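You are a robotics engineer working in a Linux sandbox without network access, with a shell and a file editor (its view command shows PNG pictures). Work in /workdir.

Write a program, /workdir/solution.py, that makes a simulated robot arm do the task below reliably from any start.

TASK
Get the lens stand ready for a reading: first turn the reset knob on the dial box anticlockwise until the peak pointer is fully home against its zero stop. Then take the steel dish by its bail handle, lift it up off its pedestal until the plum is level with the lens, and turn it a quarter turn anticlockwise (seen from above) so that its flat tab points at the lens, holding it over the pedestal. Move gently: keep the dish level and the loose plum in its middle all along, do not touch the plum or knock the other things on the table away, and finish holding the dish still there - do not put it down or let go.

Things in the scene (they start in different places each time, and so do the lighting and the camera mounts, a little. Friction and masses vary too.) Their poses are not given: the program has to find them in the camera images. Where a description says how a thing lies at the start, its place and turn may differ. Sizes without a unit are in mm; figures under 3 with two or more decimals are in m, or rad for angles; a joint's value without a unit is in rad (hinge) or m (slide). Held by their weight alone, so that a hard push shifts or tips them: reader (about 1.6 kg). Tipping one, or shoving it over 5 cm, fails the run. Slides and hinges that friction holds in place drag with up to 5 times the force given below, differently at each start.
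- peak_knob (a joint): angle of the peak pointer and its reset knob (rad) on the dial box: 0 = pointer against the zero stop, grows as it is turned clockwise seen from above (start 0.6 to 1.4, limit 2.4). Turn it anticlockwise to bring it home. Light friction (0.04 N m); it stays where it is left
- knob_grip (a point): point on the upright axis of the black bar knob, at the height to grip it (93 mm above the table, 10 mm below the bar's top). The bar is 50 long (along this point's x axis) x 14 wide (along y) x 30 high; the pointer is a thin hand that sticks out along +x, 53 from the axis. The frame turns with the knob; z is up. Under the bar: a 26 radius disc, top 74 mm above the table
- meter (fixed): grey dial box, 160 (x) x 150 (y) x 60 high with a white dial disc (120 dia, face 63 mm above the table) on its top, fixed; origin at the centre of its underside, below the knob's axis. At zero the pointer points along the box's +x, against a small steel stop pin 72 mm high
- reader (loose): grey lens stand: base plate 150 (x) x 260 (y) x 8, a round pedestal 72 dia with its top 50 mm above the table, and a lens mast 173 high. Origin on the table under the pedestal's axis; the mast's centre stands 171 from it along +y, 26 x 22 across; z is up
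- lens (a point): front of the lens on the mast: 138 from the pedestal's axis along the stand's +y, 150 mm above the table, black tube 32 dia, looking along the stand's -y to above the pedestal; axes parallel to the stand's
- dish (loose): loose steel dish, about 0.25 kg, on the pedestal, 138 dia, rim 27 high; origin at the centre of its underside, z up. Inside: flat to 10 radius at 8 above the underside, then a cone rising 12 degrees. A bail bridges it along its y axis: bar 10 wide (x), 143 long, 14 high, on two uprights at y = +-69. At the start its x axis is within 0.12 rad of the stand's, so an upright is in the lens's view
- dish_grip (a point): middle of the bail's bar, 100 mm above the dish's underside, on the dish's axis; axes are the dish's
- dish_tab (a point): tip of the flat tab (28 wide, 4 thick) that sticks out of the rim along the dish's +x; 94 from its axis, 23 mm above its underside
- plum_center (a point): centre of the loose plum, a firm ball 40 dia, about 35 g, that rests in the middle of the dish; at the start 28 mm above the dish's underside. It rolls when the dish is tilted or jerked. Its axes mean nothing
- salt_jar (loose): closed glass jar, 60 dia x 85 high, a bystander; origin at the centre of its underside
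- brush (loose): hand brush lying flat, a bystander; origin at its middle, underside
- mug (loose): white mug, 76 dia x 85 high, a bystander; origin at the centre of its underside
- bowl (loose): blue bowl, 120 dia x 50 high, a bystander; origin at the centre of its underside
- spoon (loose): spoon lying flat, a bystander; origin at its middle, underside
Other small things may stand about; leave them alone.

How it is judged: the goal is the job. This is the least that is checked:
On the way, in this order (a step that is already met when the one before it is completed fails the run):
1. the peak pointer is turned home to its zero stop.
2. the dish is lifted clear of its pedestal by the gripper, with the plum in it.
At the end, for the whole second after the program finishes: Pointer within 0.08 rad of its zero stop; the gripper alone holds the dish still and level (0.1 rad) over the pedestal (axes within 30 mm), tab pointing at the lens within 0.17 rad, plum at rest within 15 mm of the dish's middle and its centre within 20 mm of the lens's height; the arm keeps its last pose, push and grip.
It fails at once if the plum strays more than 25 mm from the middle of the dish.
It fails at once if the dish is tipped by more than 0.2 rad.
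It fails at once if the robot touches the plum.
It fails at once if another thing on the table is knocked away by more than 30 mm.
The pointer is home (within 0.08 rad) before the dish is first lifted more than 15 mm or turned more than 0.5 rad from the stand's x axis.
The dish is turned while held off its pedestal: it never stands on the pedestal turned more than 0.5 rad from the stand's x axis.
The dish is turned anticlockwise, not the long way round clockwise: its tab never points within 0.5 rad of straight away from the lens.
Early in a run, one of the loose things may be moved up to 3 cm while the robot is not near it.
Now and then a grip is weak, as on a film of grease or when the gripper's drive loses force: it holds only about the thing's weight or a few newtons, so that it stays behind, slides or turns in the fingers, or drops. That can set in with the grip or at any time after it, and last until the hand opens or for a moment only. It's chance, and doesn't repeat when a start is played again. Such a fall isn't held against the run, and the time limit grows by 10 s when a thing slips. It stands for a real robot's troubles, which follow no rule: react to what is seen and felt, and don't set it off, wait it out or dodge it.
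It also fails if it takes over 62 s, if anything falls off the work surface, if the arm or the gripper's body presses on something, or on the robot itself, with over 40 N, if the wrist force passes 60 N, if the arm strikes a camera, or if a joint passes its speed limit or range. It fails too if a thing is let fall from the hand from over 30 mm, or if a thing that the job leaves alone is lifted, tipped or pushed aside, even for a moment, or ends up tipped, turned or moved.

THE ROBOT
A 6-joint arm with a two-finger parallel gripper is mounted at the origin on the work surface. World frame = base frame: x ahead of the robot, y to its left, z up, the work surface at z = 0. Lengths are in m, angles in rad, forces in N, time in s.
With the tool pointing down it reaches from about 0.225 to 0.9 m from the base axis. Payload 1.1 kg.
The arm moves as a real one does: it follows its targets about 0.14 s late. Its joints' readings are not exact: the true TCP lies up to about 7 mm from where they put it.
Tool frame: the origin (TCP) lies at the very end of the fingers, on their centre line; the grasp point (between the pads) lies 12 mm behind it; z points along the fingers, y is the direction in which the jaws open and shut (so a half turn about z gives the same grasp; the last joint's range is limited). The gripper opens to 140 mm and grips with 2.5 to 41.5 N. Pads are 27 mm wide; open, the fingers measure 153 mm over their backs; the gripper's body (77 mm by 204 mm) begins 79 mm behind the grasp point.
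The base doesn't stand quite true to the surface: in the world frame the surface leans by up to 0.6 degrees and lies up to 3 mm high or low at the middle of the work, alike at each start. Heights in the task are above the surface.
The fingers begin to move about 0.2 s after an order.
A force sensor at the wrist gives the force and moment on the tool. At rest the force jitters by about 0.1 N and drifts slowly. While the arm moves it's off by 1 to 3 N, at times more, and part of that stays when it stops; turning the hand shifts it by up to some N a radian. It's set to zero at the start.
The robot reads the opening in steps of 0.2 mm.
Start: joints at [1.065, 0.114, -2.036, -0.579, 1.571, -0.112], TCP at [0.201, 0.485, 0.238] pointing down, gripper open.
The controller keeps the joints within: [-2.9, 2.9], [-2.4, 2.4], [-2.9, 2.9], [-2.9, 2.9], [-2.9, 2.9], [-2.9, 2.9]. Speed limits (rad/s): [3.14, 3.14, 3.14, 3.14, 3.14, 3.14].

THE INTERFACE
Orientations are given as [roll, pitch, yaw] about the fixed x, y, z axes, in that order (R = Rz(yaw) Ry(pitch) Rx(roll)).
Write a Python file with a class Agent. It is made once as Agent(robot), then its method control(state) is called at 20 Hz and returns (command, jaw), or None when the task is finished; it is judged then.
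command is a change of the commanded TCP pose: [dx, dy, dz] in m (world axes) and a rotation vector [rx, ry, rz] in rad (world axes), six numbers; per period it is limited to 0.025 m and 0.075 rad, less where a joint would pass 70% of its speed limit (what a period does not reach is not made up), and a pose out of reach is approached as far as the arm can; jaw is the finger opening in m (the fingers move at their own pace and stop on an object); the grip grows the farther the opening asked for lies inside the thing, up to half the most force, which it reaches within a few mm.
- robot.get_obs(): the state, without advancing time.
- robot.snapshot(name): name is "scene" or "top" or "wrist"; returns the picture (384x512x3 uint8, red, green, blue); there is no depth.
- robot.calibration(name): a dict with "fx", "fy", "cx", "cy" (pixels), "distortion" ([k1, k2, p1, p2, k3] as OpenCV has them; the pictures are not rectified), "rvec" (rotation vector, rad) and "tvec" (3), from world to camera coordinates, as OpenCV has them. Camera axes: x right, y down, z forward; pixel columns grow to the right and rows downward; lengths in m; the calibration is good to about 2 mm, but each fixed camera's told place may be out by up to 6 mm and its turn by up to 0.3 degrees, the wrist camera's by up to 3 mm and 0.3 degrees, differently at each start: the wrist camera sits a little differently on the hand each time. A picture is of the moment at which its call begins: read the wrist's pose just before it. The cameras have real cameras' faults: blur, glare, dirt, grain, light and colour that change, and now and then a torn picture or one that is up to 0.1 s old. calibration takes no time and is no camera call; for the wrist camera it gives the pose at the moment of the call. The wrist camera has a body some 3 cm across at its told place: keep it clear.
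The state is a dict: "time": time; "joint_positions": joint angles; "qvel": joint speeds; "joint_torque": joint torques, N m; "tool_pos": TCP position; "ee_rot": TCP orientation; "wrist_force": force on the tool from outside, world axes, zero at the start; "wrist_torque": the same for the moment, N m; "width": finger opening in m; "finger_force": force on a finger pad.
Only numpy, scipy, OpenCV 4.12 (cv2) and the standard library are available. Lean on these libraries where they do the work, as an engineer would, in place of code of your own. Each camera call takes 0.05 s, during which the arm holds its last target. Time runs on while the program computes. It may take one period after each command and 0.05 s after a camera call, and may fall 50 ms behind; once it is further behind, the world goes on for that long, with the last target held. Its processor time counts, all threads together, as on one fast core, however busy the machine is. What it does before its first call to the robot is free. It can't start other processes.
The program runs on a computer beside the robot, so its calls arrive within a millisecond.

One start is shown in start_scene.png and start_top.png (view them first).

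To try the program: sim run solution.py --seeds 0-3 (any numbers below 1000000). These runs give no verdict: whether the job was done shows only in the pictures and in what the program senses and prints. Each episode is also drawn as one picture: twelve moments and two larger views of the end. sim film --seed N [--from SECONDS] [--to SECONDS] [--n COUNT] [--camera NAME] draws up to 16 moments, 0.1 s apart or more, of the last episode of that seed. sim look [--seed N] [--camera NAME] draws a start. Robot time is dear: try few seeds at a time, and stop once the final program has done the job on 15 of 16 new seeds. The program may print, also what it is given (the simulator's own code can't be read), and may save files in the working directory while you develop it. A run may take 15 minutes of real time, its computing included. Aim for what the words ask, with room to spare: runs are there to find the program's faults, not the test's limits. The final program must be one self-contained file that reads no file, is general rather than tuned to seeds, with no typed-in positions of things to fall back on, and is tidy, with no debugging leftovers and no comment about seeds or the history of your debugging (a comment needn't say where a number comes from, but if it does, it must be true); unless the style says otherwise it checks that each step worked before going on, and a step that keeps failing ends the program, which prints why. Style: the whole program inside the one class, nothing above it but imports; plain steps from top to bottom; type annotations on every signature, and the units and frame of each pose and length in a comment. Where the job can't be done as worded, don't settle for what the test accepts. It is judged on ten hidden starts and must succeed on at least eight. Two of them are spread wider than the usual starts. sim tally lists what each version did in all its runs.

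View /workdir/start_scene.png

View /workdir/start_top.png

```bash
cd /workdir; ls -la; sim --help; sim run --help; sim look --help; sim film --help; nproc; python3 -c "import cv2,scipy,numpy;print(cv2.__version__,scipy.__version__,numpy.__version__)"; python3 -c "import matplotlib"
```

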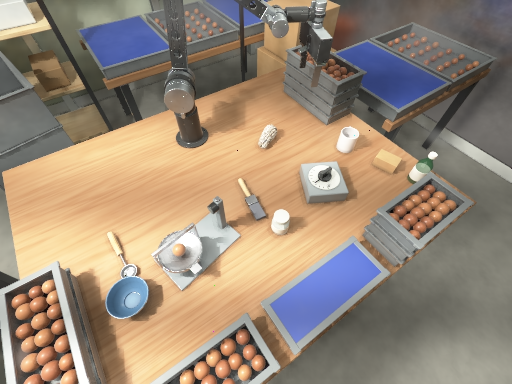

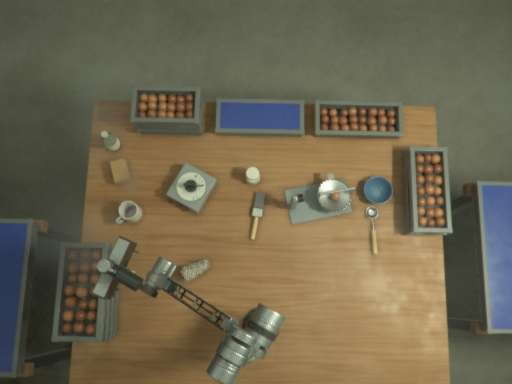

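```text
total 516
drwxr-xr-x  3 agent agent   4096 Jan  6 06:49 .
drwxr-xr-x 23 root  root    4096 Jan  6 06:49 ..
drwxr-xr-x  2 agent agent   4096 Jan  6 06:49 pics
-rw-r--r--  1 agent agent 275538 Jan  1  1970 start_scene.png
-rw-r--r--  1 agent agent 233691 Jan  1  1970 start_top.png
usage: sim [-h] {run,look,film,tally} ...

positional arguments:
  {run,look,film,tally}

options:
  -h, --help            show this help message and exit
usage: sim run [-h] [--seeds SEEDS] [--film] program

positional arguments:
  program

options:
  -h, --help     show this help message and exit
  --seeds SEEDS
  --film
usage: sim look [-h] [--seed SEED] [--camera CAMERA]

options:
  -h, --help       show this help message and exit
  --seed SEED
  --camera CAMERA
usage: sim film [-h] [--seed SEED] [--from START] [--to STOP] [--n N]
                [--camera CAMERA]

options:
  -h, --help       show this help message and exit
  --seed SEED
  --from START
  --to STOP
  --n N
  --camera CAMERA
4
4.12.0 1.16.1 2.3.5
Traceback (most recent call last):
  File "<string>", line 1, in <module>
    import matplotlib
ModuleNotFoundError: No module named 'matplotlib'
```

```bash
cd /workdir; for s in 0 1 2 3 4 5; do for c in top scene; do sim look --seed $s --camera $c; done; done; sim look --seed 0 --camera wrist; ls -la pics; sim tally
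```

```text
picture: /workdir/pics/look_1.png
picture: /workdir/pics/look_2.png
picture: /workdir/pics/look_3.png
picture: /workdir/pics/look_4.png
picture: /workdir/pics/look_5.png
picture: /workdir/pics/look_6.png
picture: /workdir/pics/look_7.png
picture: /workdir/pics/look_8.png
picture: /workdir/pics/look_9.png
picture: /workdir/pics/look_10.png
picture: /workdir/pics/look_11.png
picture: /workdir/pics/look_12.png
picture: /workdir/pics/look_13.png
total 3688
drwxr-xr-x 2 agent agent   4096 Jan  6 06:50 .
drwxr-xr-x 3 agent agent   4096 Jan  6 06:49 ..
-rw-r--r-- 1 agent agent 238595 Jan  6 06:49 look_1.png
-rw-r--r-- 1 agent agent 267205 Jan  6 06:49 look_10.png
-rw-r--r-- 1 agent agent 237221 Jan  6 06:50 look_11.png
-rw-r--r-- 1 agent agent 429045 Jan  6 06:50 look_12.png
-rw-r--r-- 1 agent agent 277266 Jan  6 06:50 look_13.png
-rw-r--r-- 1 agent agent 418844 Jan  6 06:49 look_2.png
-rw-r--r-- 1 agent agent 240072 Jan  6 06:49 look_3.png
-rw-r--r-- 1 agent agent 277368 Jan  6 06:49 look_4.png
-rw-r--r-- 1 agent agent 316075 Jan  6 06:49 look_5.png
-rw-r--r-- 1 agent agent 271962 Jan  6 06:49 look_6.png
-rw-r--r-- 1 agent agent 255024 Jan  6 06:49 look_7.png
-rw-r--r-- 1 agent agent 273684 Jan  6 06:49 look_8.png
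-rw-r--r-- 1 agent agent 238968 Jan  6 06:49 look_9.png
no runs yet
```

```bash
cd /workdir; cat > mont.py <<'E'
import cv2,sys,numpy as np
def mont(files,out,cols=3,scale=1.0):
    ims=[cv2.imread(f) if isinstance(f,str) else f for f in files]
    ims=[cv2.resize(i,None,fx=scale,fy=scale,interpolation=cv2.INTER_CUBIC) for i in ims]
    while len(ims)%cols: ims.append(np.zeros_like(ims[0]))
    cv2.imwrite(out,np.vstack([np.hstack(ims[i:i+cols]) for i in range(0,len(ims),cols)]))
if __name__=="__main__":
    mont(sys.argv[4:],sys.argv[1],int(sys.argv[2]),float(sys.argv[3]))
E
python3 mont.py a.png 3 1 pics/look_{1,3,5,7,9,11}.png;python3 mont.py b.png 3 1 pics/look_{2,4,6,8,10,12,13}.png
```

View /workdir/a.png

View /workdir/b.png

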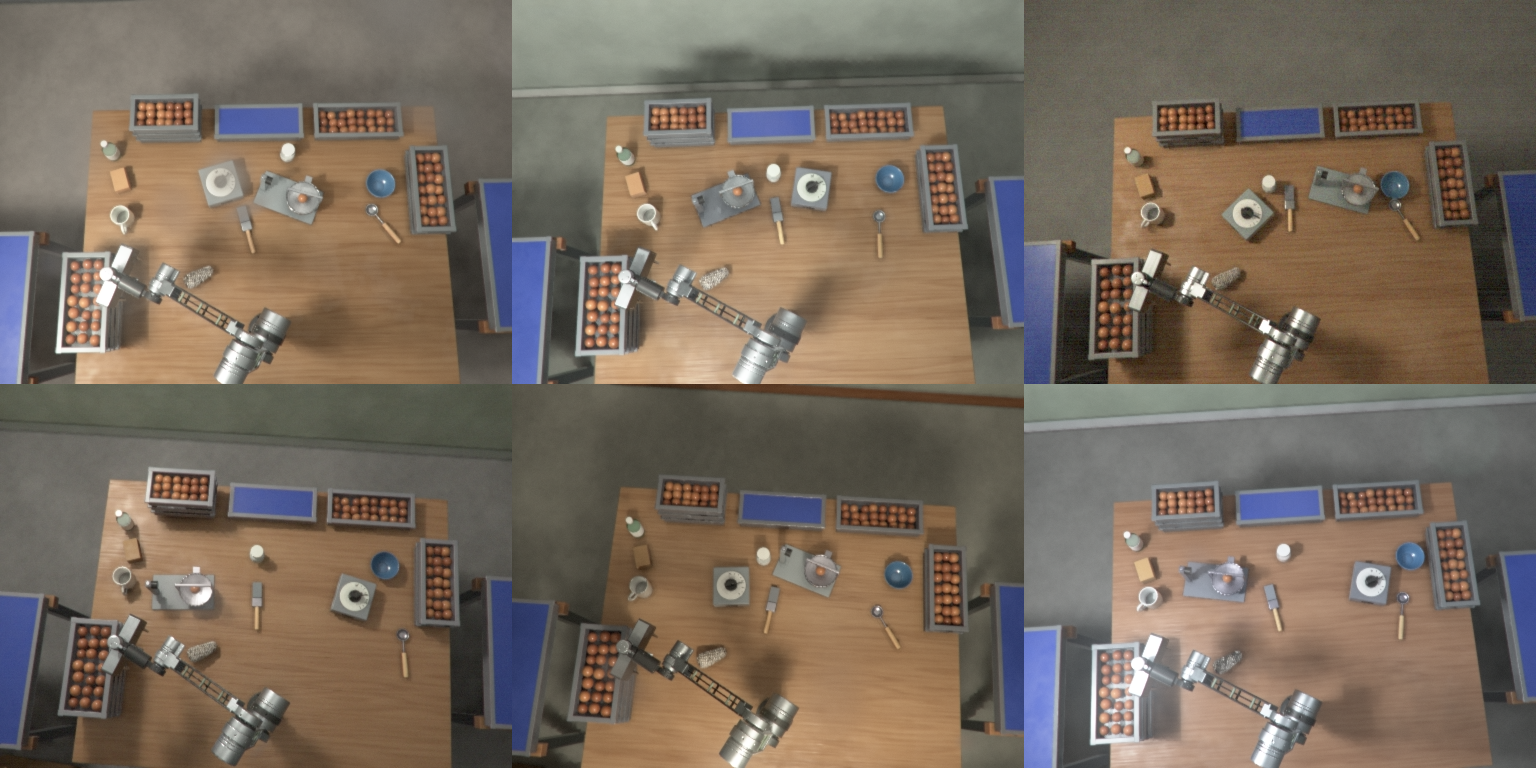

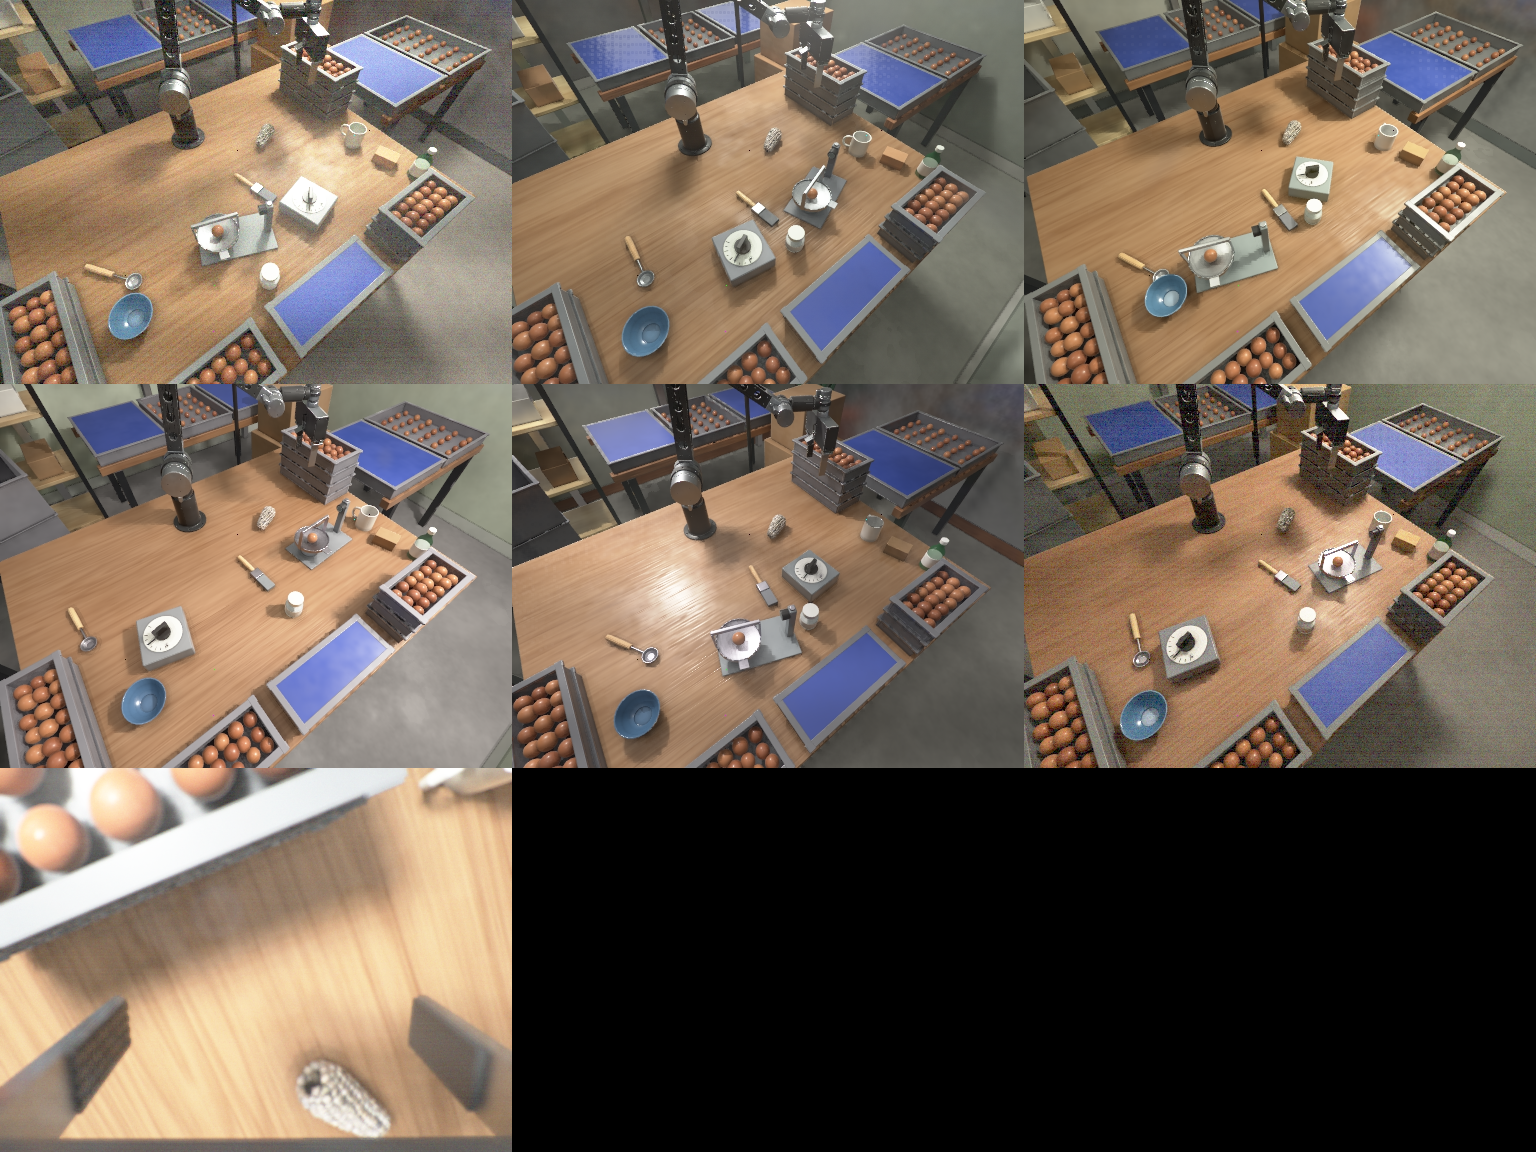

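```bash
cd /workdir; mkdir -p data; cat > probe0.py <<'E'
import numpy as np, cv2, pickle, time
from scipy.spatial.transform import Rotation as R
class Agent:
    def __init__(s, robot):
        s.r=robot
        o=robot.get_obs(); print(o)
        for c in ("scene","top","wrist"): print(c,robot.calibration(c))
        k=robot.calibration("wrist"); Rc=R.from_rotvec(k["rvec"]).as_matrix(); C=-Rc.T@np.array(k["tvec"])
        er=np.array(o["ee_rot"]); print(er.shape)
        Rt=R.from_euler("xyz",er).as_matrix() if er.shape==(3,) else er
        print("cam in tool",Rt.T@(C-o["tool_pos"]),"\n",Rt.T@Rc.T)
        for c in ("scene","top"):
            k=robot.calibration(c); Rc=R.from_rotvec(k["rvec"]).as_matrix(); print(c,-Rc.T@np.array(k["tvec"]))
    def control(s,st): return None
E
sim run probe0.py --seeds 0
```

```text
seed 0: ran (1.3 s)
  peaks (forces smoothed over 0.04 s; joint_speed as a share of its limit): {'wrist_N': 0.02, 'joint_speed': 0.0}
  printed:
    {'time': 0.0, 'joint_positions': array([ 1.06500484,  0.1144751 , -2.03572896, -0.57775471,  1.57080974,
           -0.11200418]), 'qvel': array([ 1.28864934e-03, -8.81781300e-04, -2.19363300e-03, -1.20040254e-03,
           -1.88591905e-03,  1.41973614e-05]), 'joint_torque': array([-1.03987970e-01, -1.27599103e+01,  1.11588707e+01, -2.15239854e+00,
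           -1.40234710e-02,  2.54642219e-03]), 'tool_pos': array([0.20131699, 0.48460988, 0.23796262]), 'ee_rot': array([-3.14139456e+00,  1.64116865e-03,  1.17700917e+00]), 'wrist_force': array([0., 0., 0.]), 'wrist_torque': array([-6.94845687e-05, -9.77670080e-04,  5.91402799e-04]), 'finger_force': 0.0, 'width': 0.13959}
    scene {'fx': 265.7422222222222, 'fy': 265.7422222222222, 'cx': 255.5, 'cy': 191.5, 'distortion': array([ 0.001 , -0.0002,  0.    ,  0.    ,  0.    ]), 'rvec': array([ 2.28434236,  1.14990698, -0.37961864]), 'tvec': array([-0.3079601 , -0.23701532,  1.22105516])}
    top {'fx': 487.04, 'fy': 487.04, 'cx': 261.47333333333336, 'cy': 204.72666666666666, 'distortion': array([-0.0193,  0.    ,  0.    ,  0.    ,  0.    ]), 'rvec': array([ 2.09254442, -2.12964113,  0.22609653]), 'tvec': array([0.023046  , 0.50443423, 1.92692322])}
    wrist {'fx': 369.136, 'fy': 369.12, 'cx': 256.492, 'cy': 195.996, 'distortion': array([ 0.00547, -0.0467 , -0.00018, -0.0003 ,  0.03208]), 'rvec': array([-2.84240047,  0.56819168,  0.07043086]), 'tvec': array([0.00658532, 0.47622007, 0.5426895 ])}
    (3,)
    cam in tool [ 0.06937485 -0.00613249 -0.17199067] 
     [[-8.02646106e-04 -9.70072648e-01 -2.42813535e-01]
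     [ 9.99999647e-01 -8.38645304e-04  4.48947327e-05]
     [-2.47185583e-04 -2.42813413e-01  9.70072979e-01]]
    scene [ 0.91652419 -0.28899382  0.84761864]
    top [0.09002361 0.02249333 1.9898261 ]
1 run
```

```bash
cd /workdir; cat > probe1.py <<'E'
import numpy as np, cv2, pickle, time
class Agent:
    def __init__(s, robot):
        d={}
        for c in ("scene","top"):
            d[c]=(robot.calibration(c),[robot.snapshot(c) for _ in range(3)])
        d["wrist"]=(robot.calibration("wrist"),[robot.snapshot("wrist")]); d["obs"]=robot.get_obs()
        n="data/s_%d.pkl"%(time.time()*1000%1e9); pickle.dump(d,open(n,"wb")); print(n)
    def control(s,st): return None
E
sim run probe1.py --seeds 0-7; (for s in $(seq 10 33); do for c in top; do sim look --seed $s --camera $c; done; done) | tail -3
```

```text
seed 0: ran (1.65 s)
  peaks (forces smoothed over 0.04 s; joint_speed as a share of its limit): {'wrist_N': 0.02, 'joint_speed': 0.0}
  printed:
    data/s_218274137.pkl
seed 1: ran (1.65 s)
  peaks (forces smoothed over 0.04 s; joint_speed as a share of its limit): {'wrist_N': 0.02, 'joint_speed': 0.0}
  printed:
    data/s_218274152.pkl
seed 2: ran (1.65 s)
  peaks (forces smoothed over 0.04 s; joint_speed as a share of its limit): {'wrist_N': 0.02, 'joint_speed': 0.0}
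  printed:
    data/s_218274259.pkl
seed 3: ran (1.65 s)
  peaks (forces smoothed over 0.04 s; joint_speed as a share of its limit): {'wrist_N': 0.02, 'joint_speed': 0.0}
  printed:
    data/s_218274059.pkl
seed 4: ran (1.65 s)
  peaks (forces smoothed over 0.04 s; joint_speed as a share of its limit): {'wrist_N': 0.02, 'joint_speed': 0.0}
  printed:
    data/s_218278000.pkl
seed 5: ran (1.65 s)
  peaks (forces smoothed over 0.04 s; joint_speed as a share of its limit): {'wrist_N': 0.02, 'joint_speed': 0.0}
  printed:
    data/s_218278174.pkl
seed 6: ran (1.65 s)
  peaks (forces smoothed over 0.04 s; joint_speed as a share of its limit): {'wrist_N': 0.02, 'joint_speed': 0.0}
  printed:
    data/s_218278718.pkl
seed 7: ran (1.65 s)
  peaks (forces smoothed over 0.04 s; joint_speed as a share of its limit): {'wrist_N': 0.02, 'joint_speed': 0.0}
  printed:
    data/s_218278894.pkl
8 run
picture: /workdir/pics/look_35.png
picture: /workdir/pics/look_36.png
picture: /workdir/pics/look_37.png
```

```bash
cd /workdir; i=0; for n in 218274137 218274152 218274259 218274059 218278000 218278174 218278718 218278894; do mv data/s_$n.pkl data/s$i.pkl; i=$((i+1)); done
cat > t.py <<'E'
import pickle,cv2,numpy as np
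from mont import mont
from scipy.spatial.transform import Rotation as R
ims=[cv2.imread(f"pics/look_{i}.png")[90:290,60:460] for i in range(14,38)]
mont(ims,"a.png",4,1.2)
out=[]
for i in range(8):
    d=pickle.load(open(f"data/s{i}.pkl","rb"))
    k=d["wrist"][0];o=d["obs"];Rc=R.from_rotvec(k["rvec"]).as_matrix(); C=-Rc.T@np.array(k["tvec"]);Rt=R.from_euler("xyz",o["ee_rot"]).as_matrix()
    print(Rt.T@(C-o["tool_pos"]),R.from_matrix(Rt.T@Rc.T).as_euler("xyz",degrees=True),k["fx"],d["top"][0]["fx"],d["scene"][0]["fx"])
    for c in("top","scene"):
        k,im=d[c]; im=np.median(im,0).astype(np.uint8)
        X,Y=np.meshgrid(np.arange(.8,.25,-.002),np.arange(.5,-.5,-.002),indexing="ij")
        P=np.stack([X,Y,X*0+.06],-1).reshape(-1,3)
        K=np.array([[k["fx"],0,k["cx"]],[0,k["fy"],k["cy"]],[0,0,1]])
        uv=cv2.projectPoints(P,k["rvec"],k["tvec"],K,k["distortion"])[0].reshape(*X.shape,2).astype(np.float32)
        out.append(cv2.remap(im,uv,None,cv2.INTER_CUBIC)[...,::-1])
mont(out,"b.png",4,1)
mont([pickle.load(open(f"data/s{i}.pkl","rb"))["wrist"][1][0][...,::-1] for i in range(8)],"c.png",4,1)
E
python3 t.py
```

View /workdir/a.png

View /workdir/b.png

View /workdir/c.png

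```text
[ 0.06937495 -0.00613156 -0.1719913 ] [-1.40524973e+01  1.41322618e-02  9.00459663e+01] 369.136 487.04 265.7422222222222
[ 0.06937564 -0.00613335 -0.17199421] [-1.40522733e+01  1.41191831e-02  9.00459019e+01] 369.136 487.04 265.7422222222222
[ 0.06937433 -0.00613331 -0.17199425] [-1.40525560e+01  1.42100913e-02  9.00457122e+01] 369.136 487.04 265.7422222222222
[ 0.06937553 -0.00613145 -0.17199344] [-1.40522973e+01  1.40759412e-02  9.00459037e+01] 369.136 487.04 265.7422222222222
[ 0.06937614 -0.00613687 -0.17199317] [-1.40524369e+01  1.41541635e-02  9.00457604e+01] 369.136 487.04 265.7422222222222
[ 0.06937351 -0.00613043 -0.17199417] [-1.40525228e+01  1.42065643e-02  9.00458866e+01] 369.136 487.04 265.7422222222222
[ 0.069376   -0.00613382 -0.17199221] [-1.40524680e+01  1.40739588e-02  9.00458669e+01] 369.136 487.04 265.7422222222222
[ 0.0693773  -0.00613705 -0.17199051] [-1.40526087e+01  1.41629119e-02  9.00458890e+01] 369.136 487.04 265.7422222222222
```

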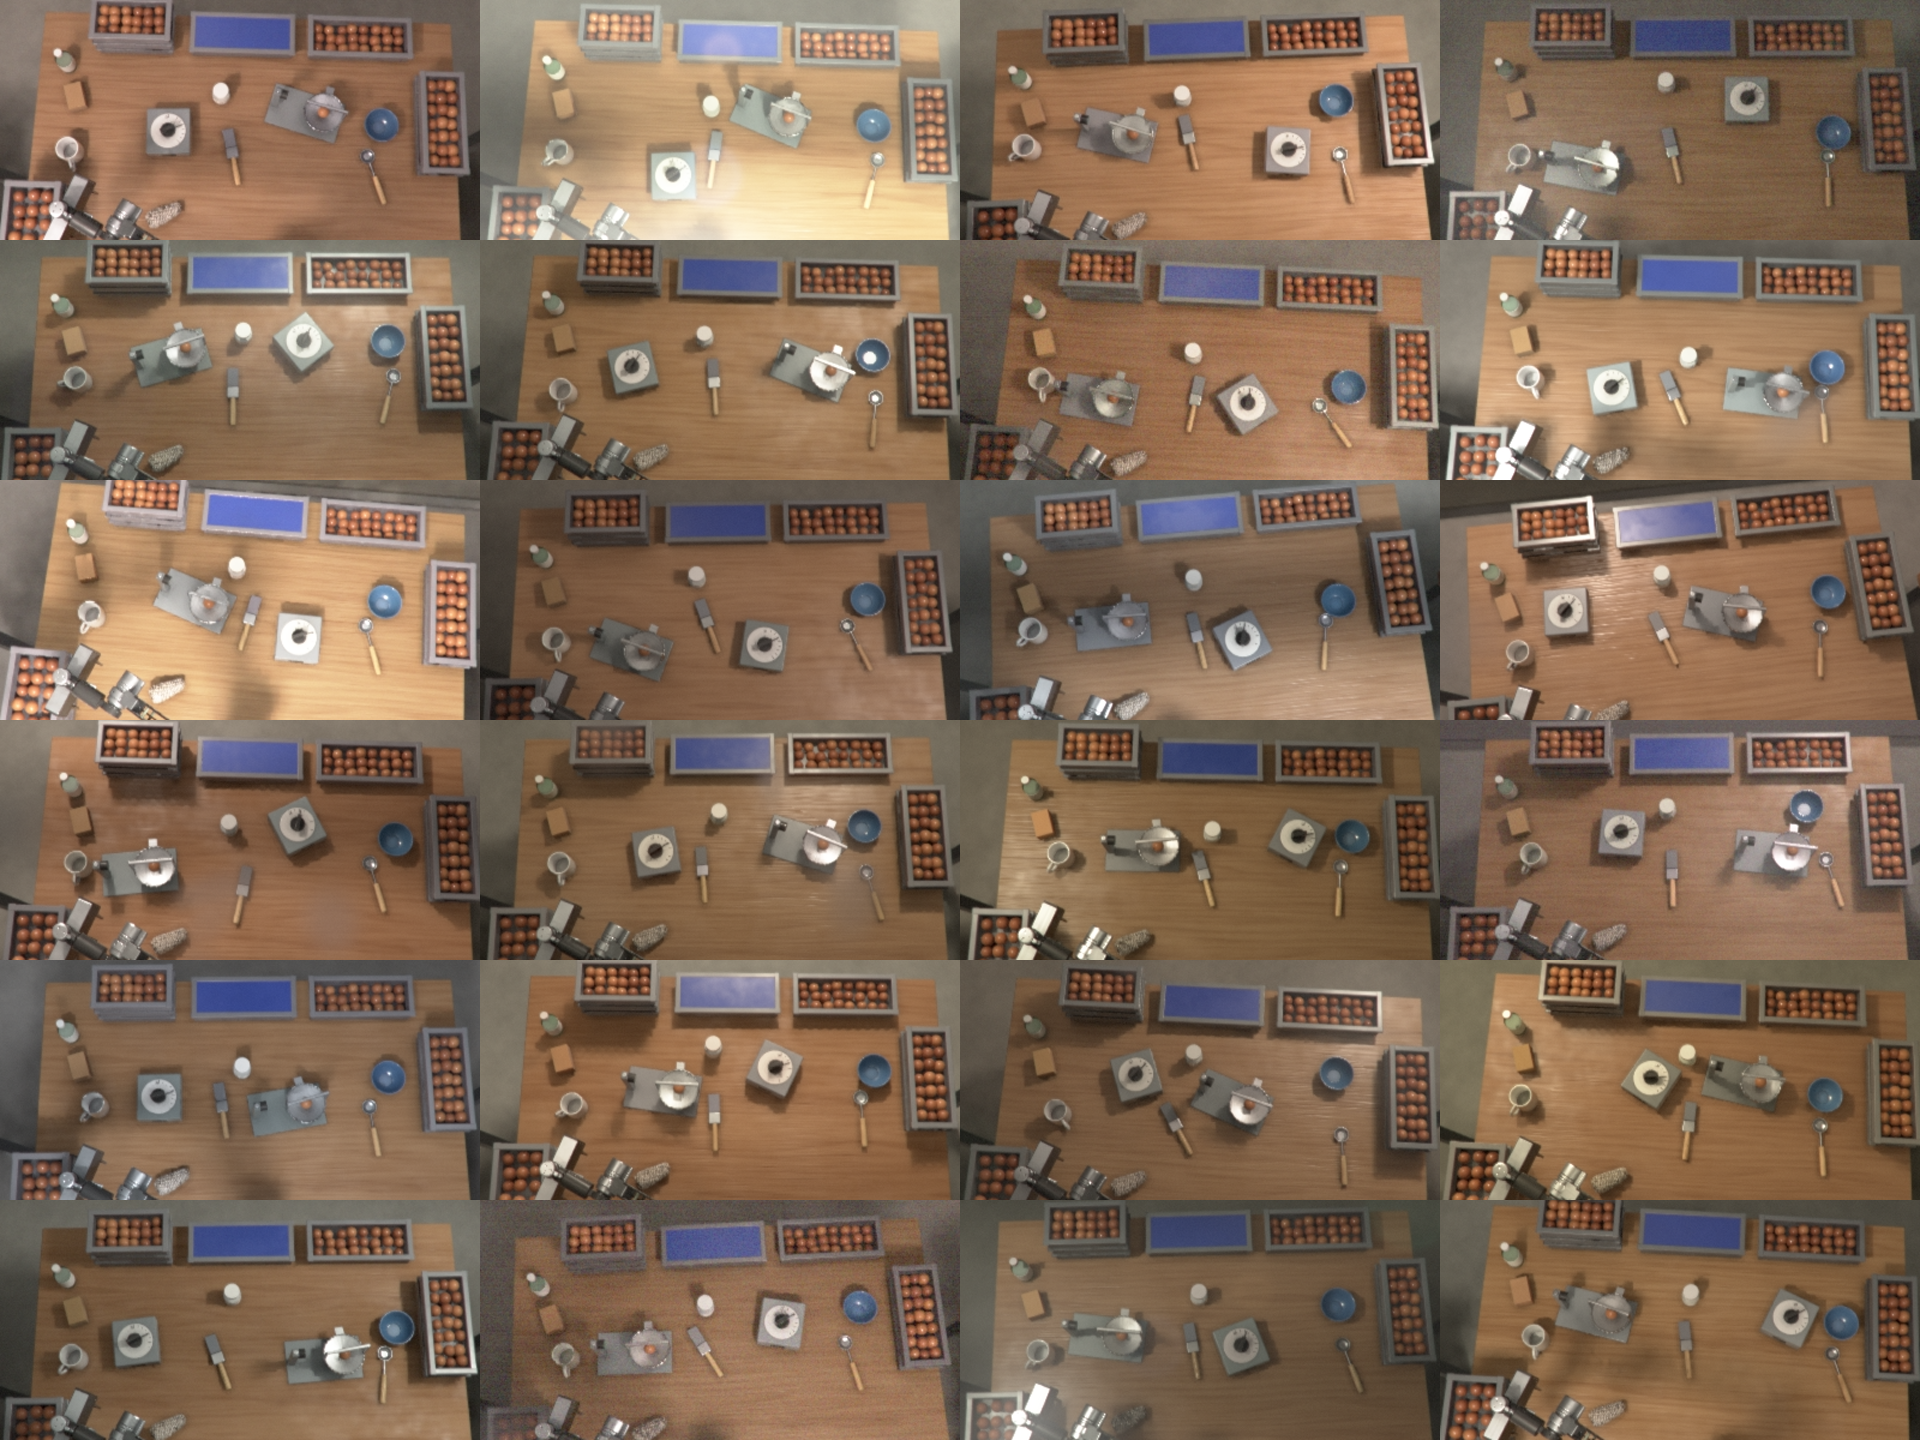

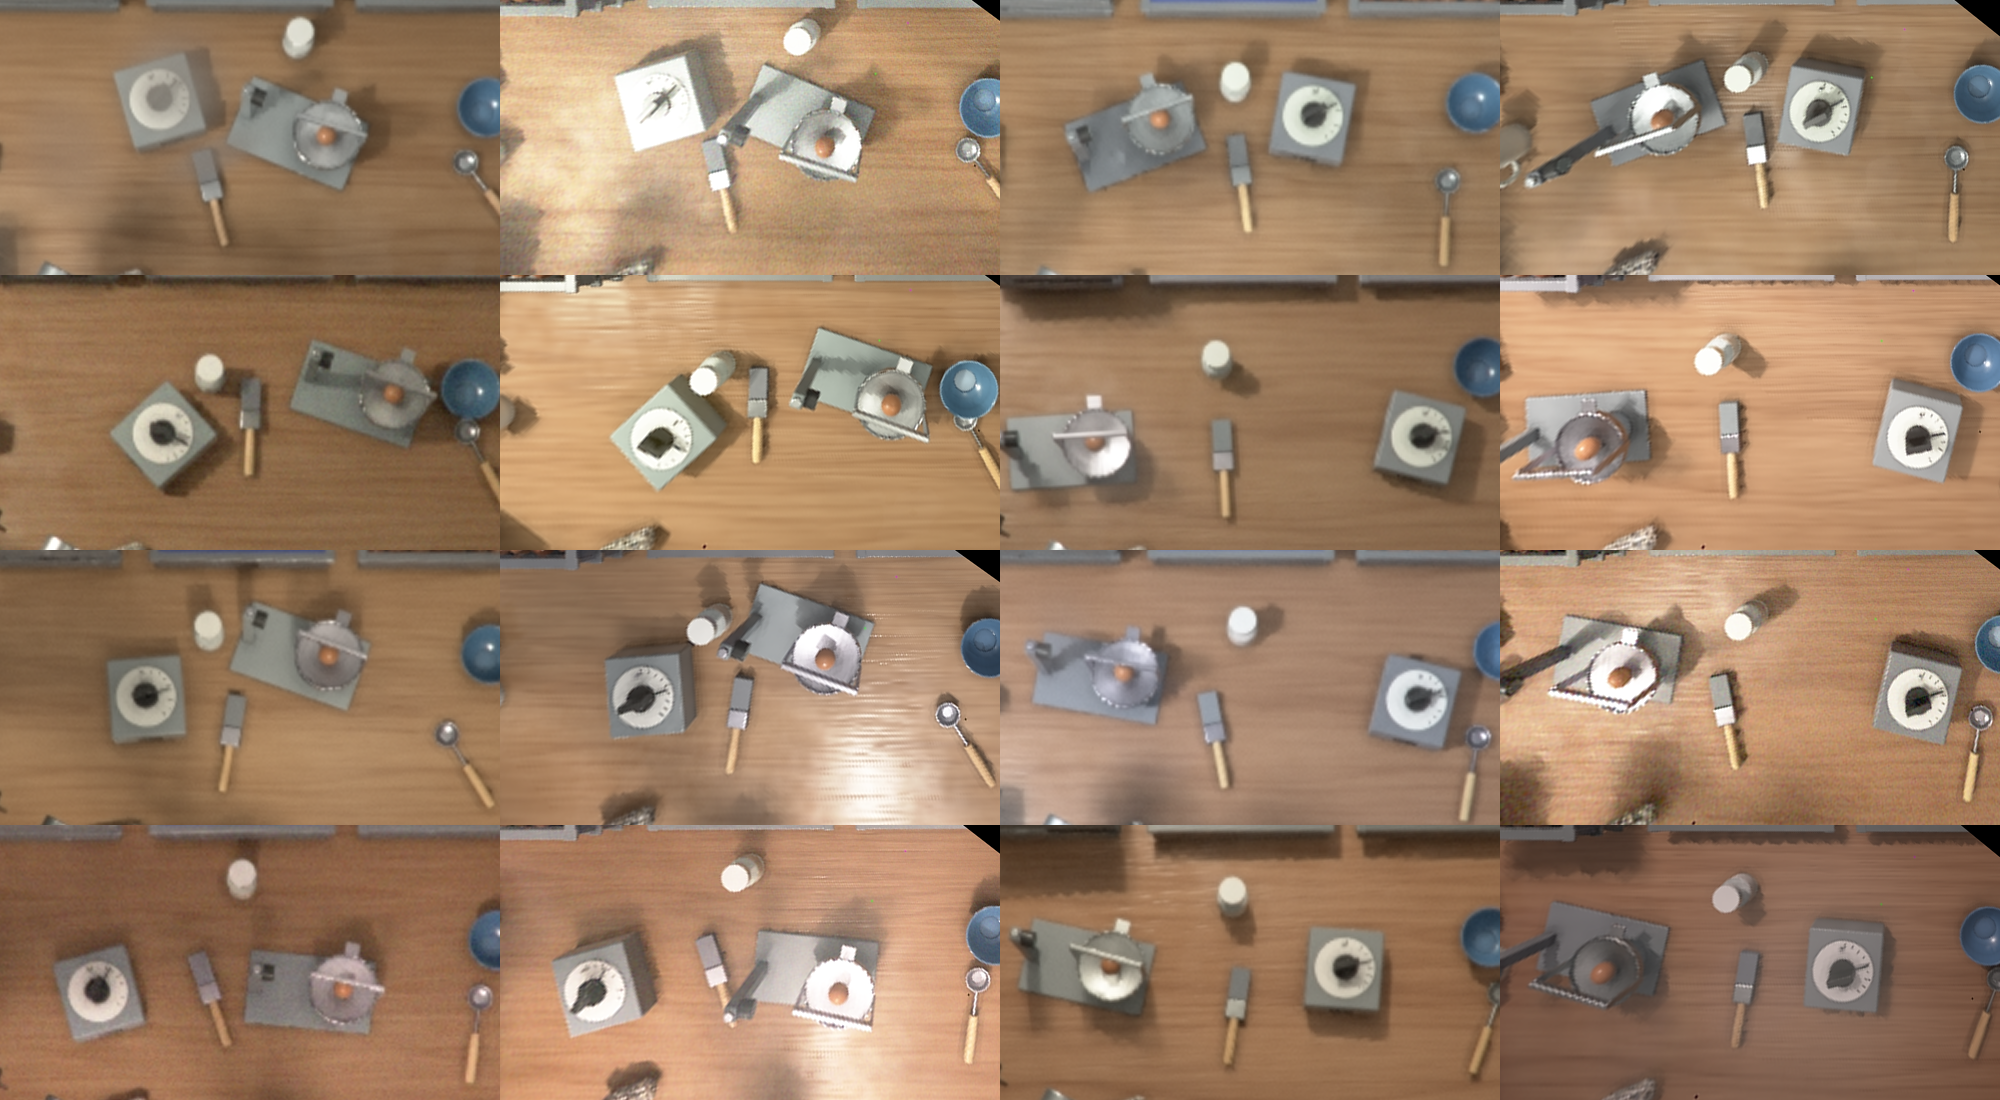

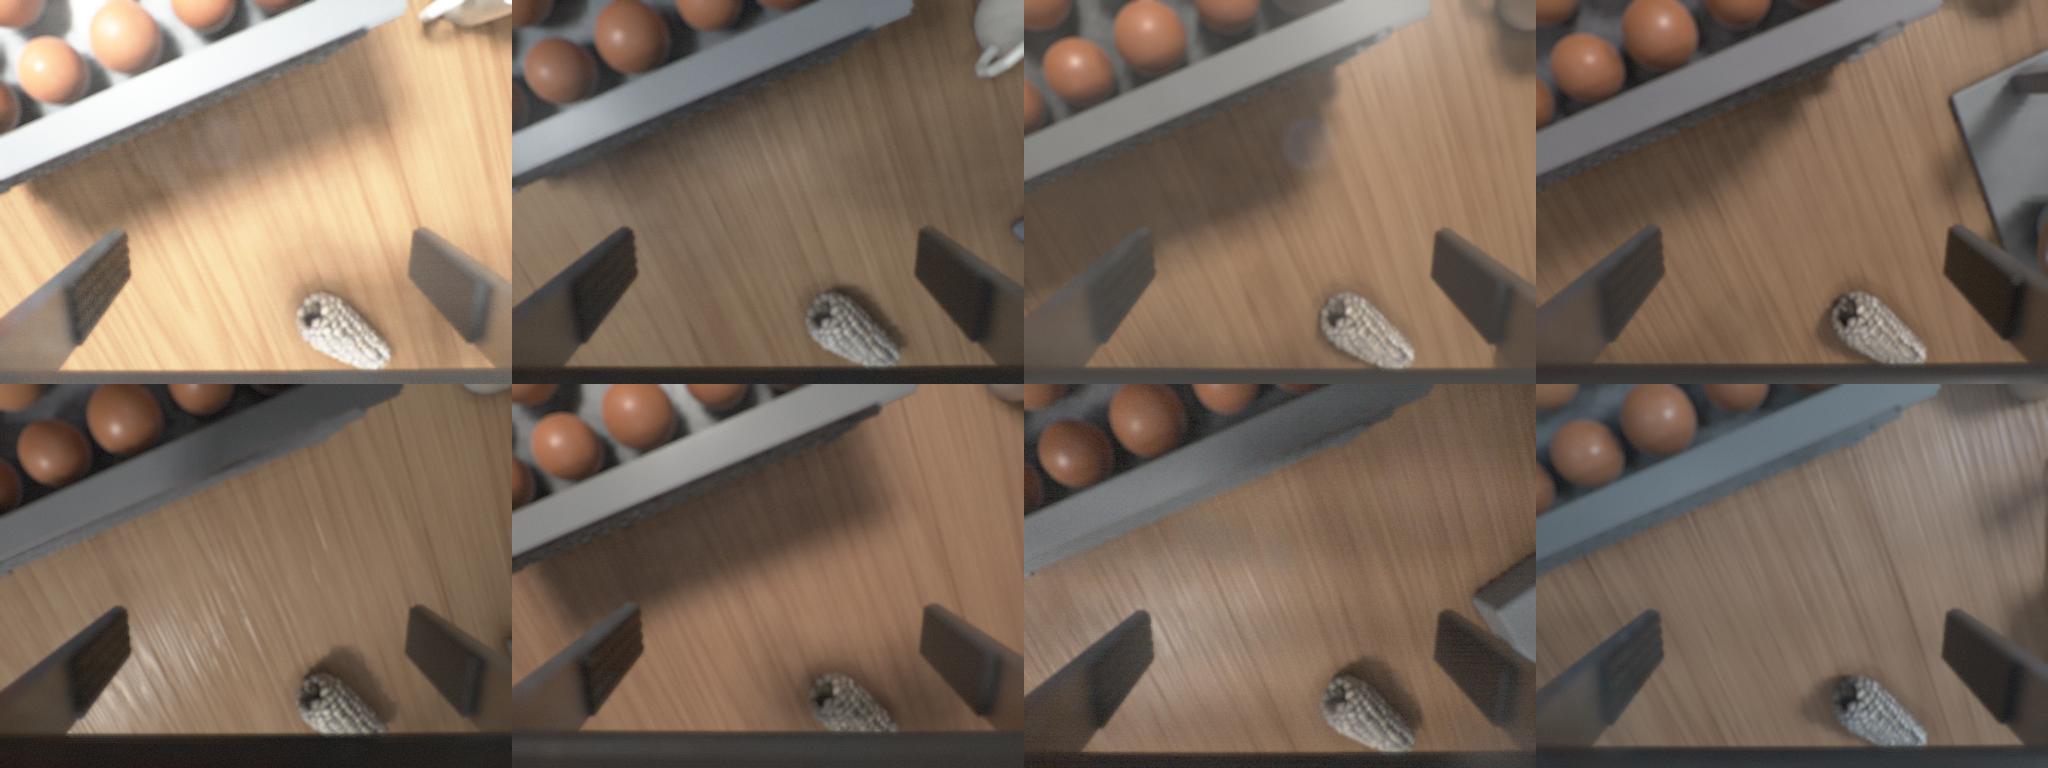

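```bash
cd /workdir; cat > coarse.py <<'E'
import pickle,cv2,numpy as np,time
from scipy.spatial.transform import Rotation as R
def proj(k,P):
    K=np.array([[k["fx"],0,k["cx"]],[0,k["fy"],k["cy"]],[0,0,1]])
    return cv2.projectPoints(P.reshape(-1,3),k["rvec"],k["tvec"],K,k["distortion"])[0].reshape(*P.shape[:-1],2).astype(np.float32)
RES=.005
def find(views,rect,z,spot):
    X,Y=np.meshgrid(np.arange(.15,.95,RES),np.arange(-.65,.65,RES),indexing="ij")
    gs=[]
    for k,im in views:
        v=cv2.remap(cv2.GaussianBlur(im,(0,0),.7),proj(k,np.stack([X,Y,X*0+z],-1)),None,cv2.INTER_LINEAR,borderMode=cv2.BORDER_REPLICATE).astype(np.float32)
        c=(v[...,0]-v[...,2])/(v.sum(-1)+10)
        gs.append(np.clip(1-c/np.percentile(c,65),0,1).astype(np.float32))
    g=np.mean(gs,0)
    n=36
    a,b=np.meshgrid(np.arange(-n,n+1)*RES,np.arange(-n,n+1)*RES,indexing="ij")
    best=np.full(g.shape,-9.);by=best*0
    for yaw in np.arange(-np.pi,np.pi,np.pi/24):
        x=a*np.cos(yaw)+b*np.sin(yaw);y=-a*np.sin(yaw)+b*np.cos(yaw)
        d=np.maximum(abs(x)-rect[0]/2,abs(y)-rect[1]/2)
        i=d<-.004;o=(d>.004)&(d<.03)
        t=(i/i.sum()-o/o.sum()).astype(np.float32)
        s=cv2.filter2D(g,-1,t,borderType=cv2.BORDER_REPLICATE)
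        by[s>best]=yaw;best=np.maximum(best,s)
    out=[]
    for _ in range(3):
        i=np.unravel_index(best.argmax(),best.shape);out.append((X[i],Y[i],by[i],best[i]))
        best[np.hypot(X-X[i],Y-Y[i])<.13]=-9
    return np.array(out)
if __name__=="__main__":
  np.set_printoptions(precision=3,suppress=True,linewidth=200)
  for i in range(8):
    d=pickle.load(open(f"data/s{i}.pkl","rb"))
    for cs in (["top"],["top","scene"]):
        v=[(d[c][0],d[c][1][0]) for c in cs];t=time.time()
        print(i,"box",find(v,(.16,.15),.05,0).ravel());print("  stand",find(v,(.15,.26),.015,0).ravel(),time.time()-t)
E
python3 coarse.py
```

```text
0 box [ 0.555 -0.05  -1.963  0.68   0.6    0.18  -2.88   0.579  0.6   -0.465 -1.702  0.578]
  stand [ 0.545 -0.1   -0.393  0.777  0.87   0.085 -0.     0.461  0.59  -0.545 -0.262  0.454] 0.20383381843566895
0 box [ 0.525 -0.15  -0.393  0.585  0.565 -0.47  -3.011  0.574  0.595  0.185 -2.749  0.554]
  stand [ 0.545 -0.1   -0.393  0.689  0.86  -0.04  -3.142  0.516  0.86   0.095 -0.     0.486] 0.22113752365112305
1 box [ 0.57  -0.125 -0.131  0.883  0.515  0.275 -1.178  0.779  0.6   -0.45  -3.011  0.594]
  stand [ 0.54   0.235 -2.749  0.859  0.595 -0.13  -1.702  0.64   0.855 -0.03  -0.     0.472] 0.19719815254211426
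1 box [ 0.575 -0.135 -0.131  0.76   0.52   0.275 -1.047  0.58   0.61  -0.455 -0.131  0.563]
  stand [ 0.545  0.23  -2.749  0.745  0.56  -0.13  -1.702  0.6    0.86  -0.03  -0.     0.55 ] 0.22263169288635254
2 box [ 0.485  0.175 -0.785  0.764  0.58  -0.175 -1.833  0.684  0.565 -0.43  -0.654  0.58 ]
  stand [ 0.575 -0.225 -0.262  0.693  0.465  0.205 -2.356  0.508  0.88  -0.045 -3.142  0.479] 0.19286775588989258
2 box [ 0.48   0.175 -0.785  0.71   0.59  -0.175 -0.262  0.639  0.865 -0.085 -1.571  0.593]
  stand [ 0.575 -0.225 -0.262  0.675  0.865 -0.035 -0.     0.539  0.46   0.195 -2.356  0.522] 0.21637463569641113
3 box [ 0.475 -0.34  -0.262  0.816  0.45   0.415 -3.011  0.564  0.635 -0.46  -1.963  0.561]
  stand [ 0.46   0.365 -3.011  0.625  0.445 -0.335 -1.833  0.526  0.87  -0.05  -3.142  0.474] 0.19893836975097656
3 box [ 0.475 -0.34  -0.262  0.802  0.865 -0.095 -3.142  0.562  0.64  -0.455 -1.963  0.524]
  stand [ 0.46   0.365 -3.011  0.613  0.44  -0.335 -1.833  0.546  0.865 -0.045 -3.142  0.527] 0.21968507766723633
4 box [ 0.505  0.21  -3.011  0.755  0.61  -0.055 -1.833  0.676  0.595 -0.47  -1.702  0.562]
  stand [ 0.605 -0.1   -0.262  0.711  0.495  0.21  -1.44   0.526  0.86  -0.045 -0.     0.494] 0.21076560020446777
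4 box [ 0.505  0.21  -3.011  0.762  0.855 -0.09  -3.142  0.577  0.855  0.13  -1.571  0.565]
  stand [ 0.605 -0.1   -0.393  0.688  0.855 -0.035 -3.142  0.572  0.855  0.1   -3.142  0.543] 0.22900652885437012
5 box [ 0.5   -0.33  -0.262  0.901  0.555  0.355 -1.702  0.672  0.605 -0.55  -1.702  0.57 ]
  stand [ 0.555  0.305 -0.131  0.752  0.475 -0.33  -1.833  0.63   0.64  -0.575 -2.618  0.518] 0.21191096305847168
5 box [ 0.5   -0.33  -0.262  0.838  0.86  -0.095 -3.142  0.531  0.605 -0.55  -1.702  0.509]
  stand [ 0.515 -0.34  -1.702  0.589  0.555  0.305 -0.131  0.584  0.86  -0.04  -0.     0.541] 0.23827219009399414
6 box [ 0.465  0.305 -2.88   0.756  0.475 -0.07  -1.702  0.658  0.585 -0.48  -1.702  0.539]
  stand [ 0.475 -0.125 -0.131  0.694  0.475  0.31  -1.309  0.539  0.86  -0.045 -0.     0.467] 0.20400094985961914
6 box [ 0.47   0.31  -2.88   0.711  0.86   0.135 -3.142  0.571  0.86  -0.085 -1.571  0.55 ]
  stand [ 0.48  -0.12  -0.131  0.558  0.86  -0.04  -0.     0.533  0.86   0.1   -0.     0.529] 0.22482919692993164
7 box [ 0.515 -0.19  -0.131  0.733  0.53   0.38  -1.702  0.587  0.585 -0.47  -1.44   0.563]
  stand [ 0.525  0.335 -0.262  0.679  0.56  -0.2   -1.702  0.49   0.875 -0.04  -0.     0.457] 0.21744370460510254
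7 box [ 0.515 -0.19  -0.131  0.646  0.56  -0.47  -0.262  0.555  0.86  -0.085 -1.571  0.534]
  stand [ 0.53   0.33  -0.262  0.642  0.86  -0.035 -0.     0.504  0.86   0.1   -0.     0.493] 0.23825407028198242
```

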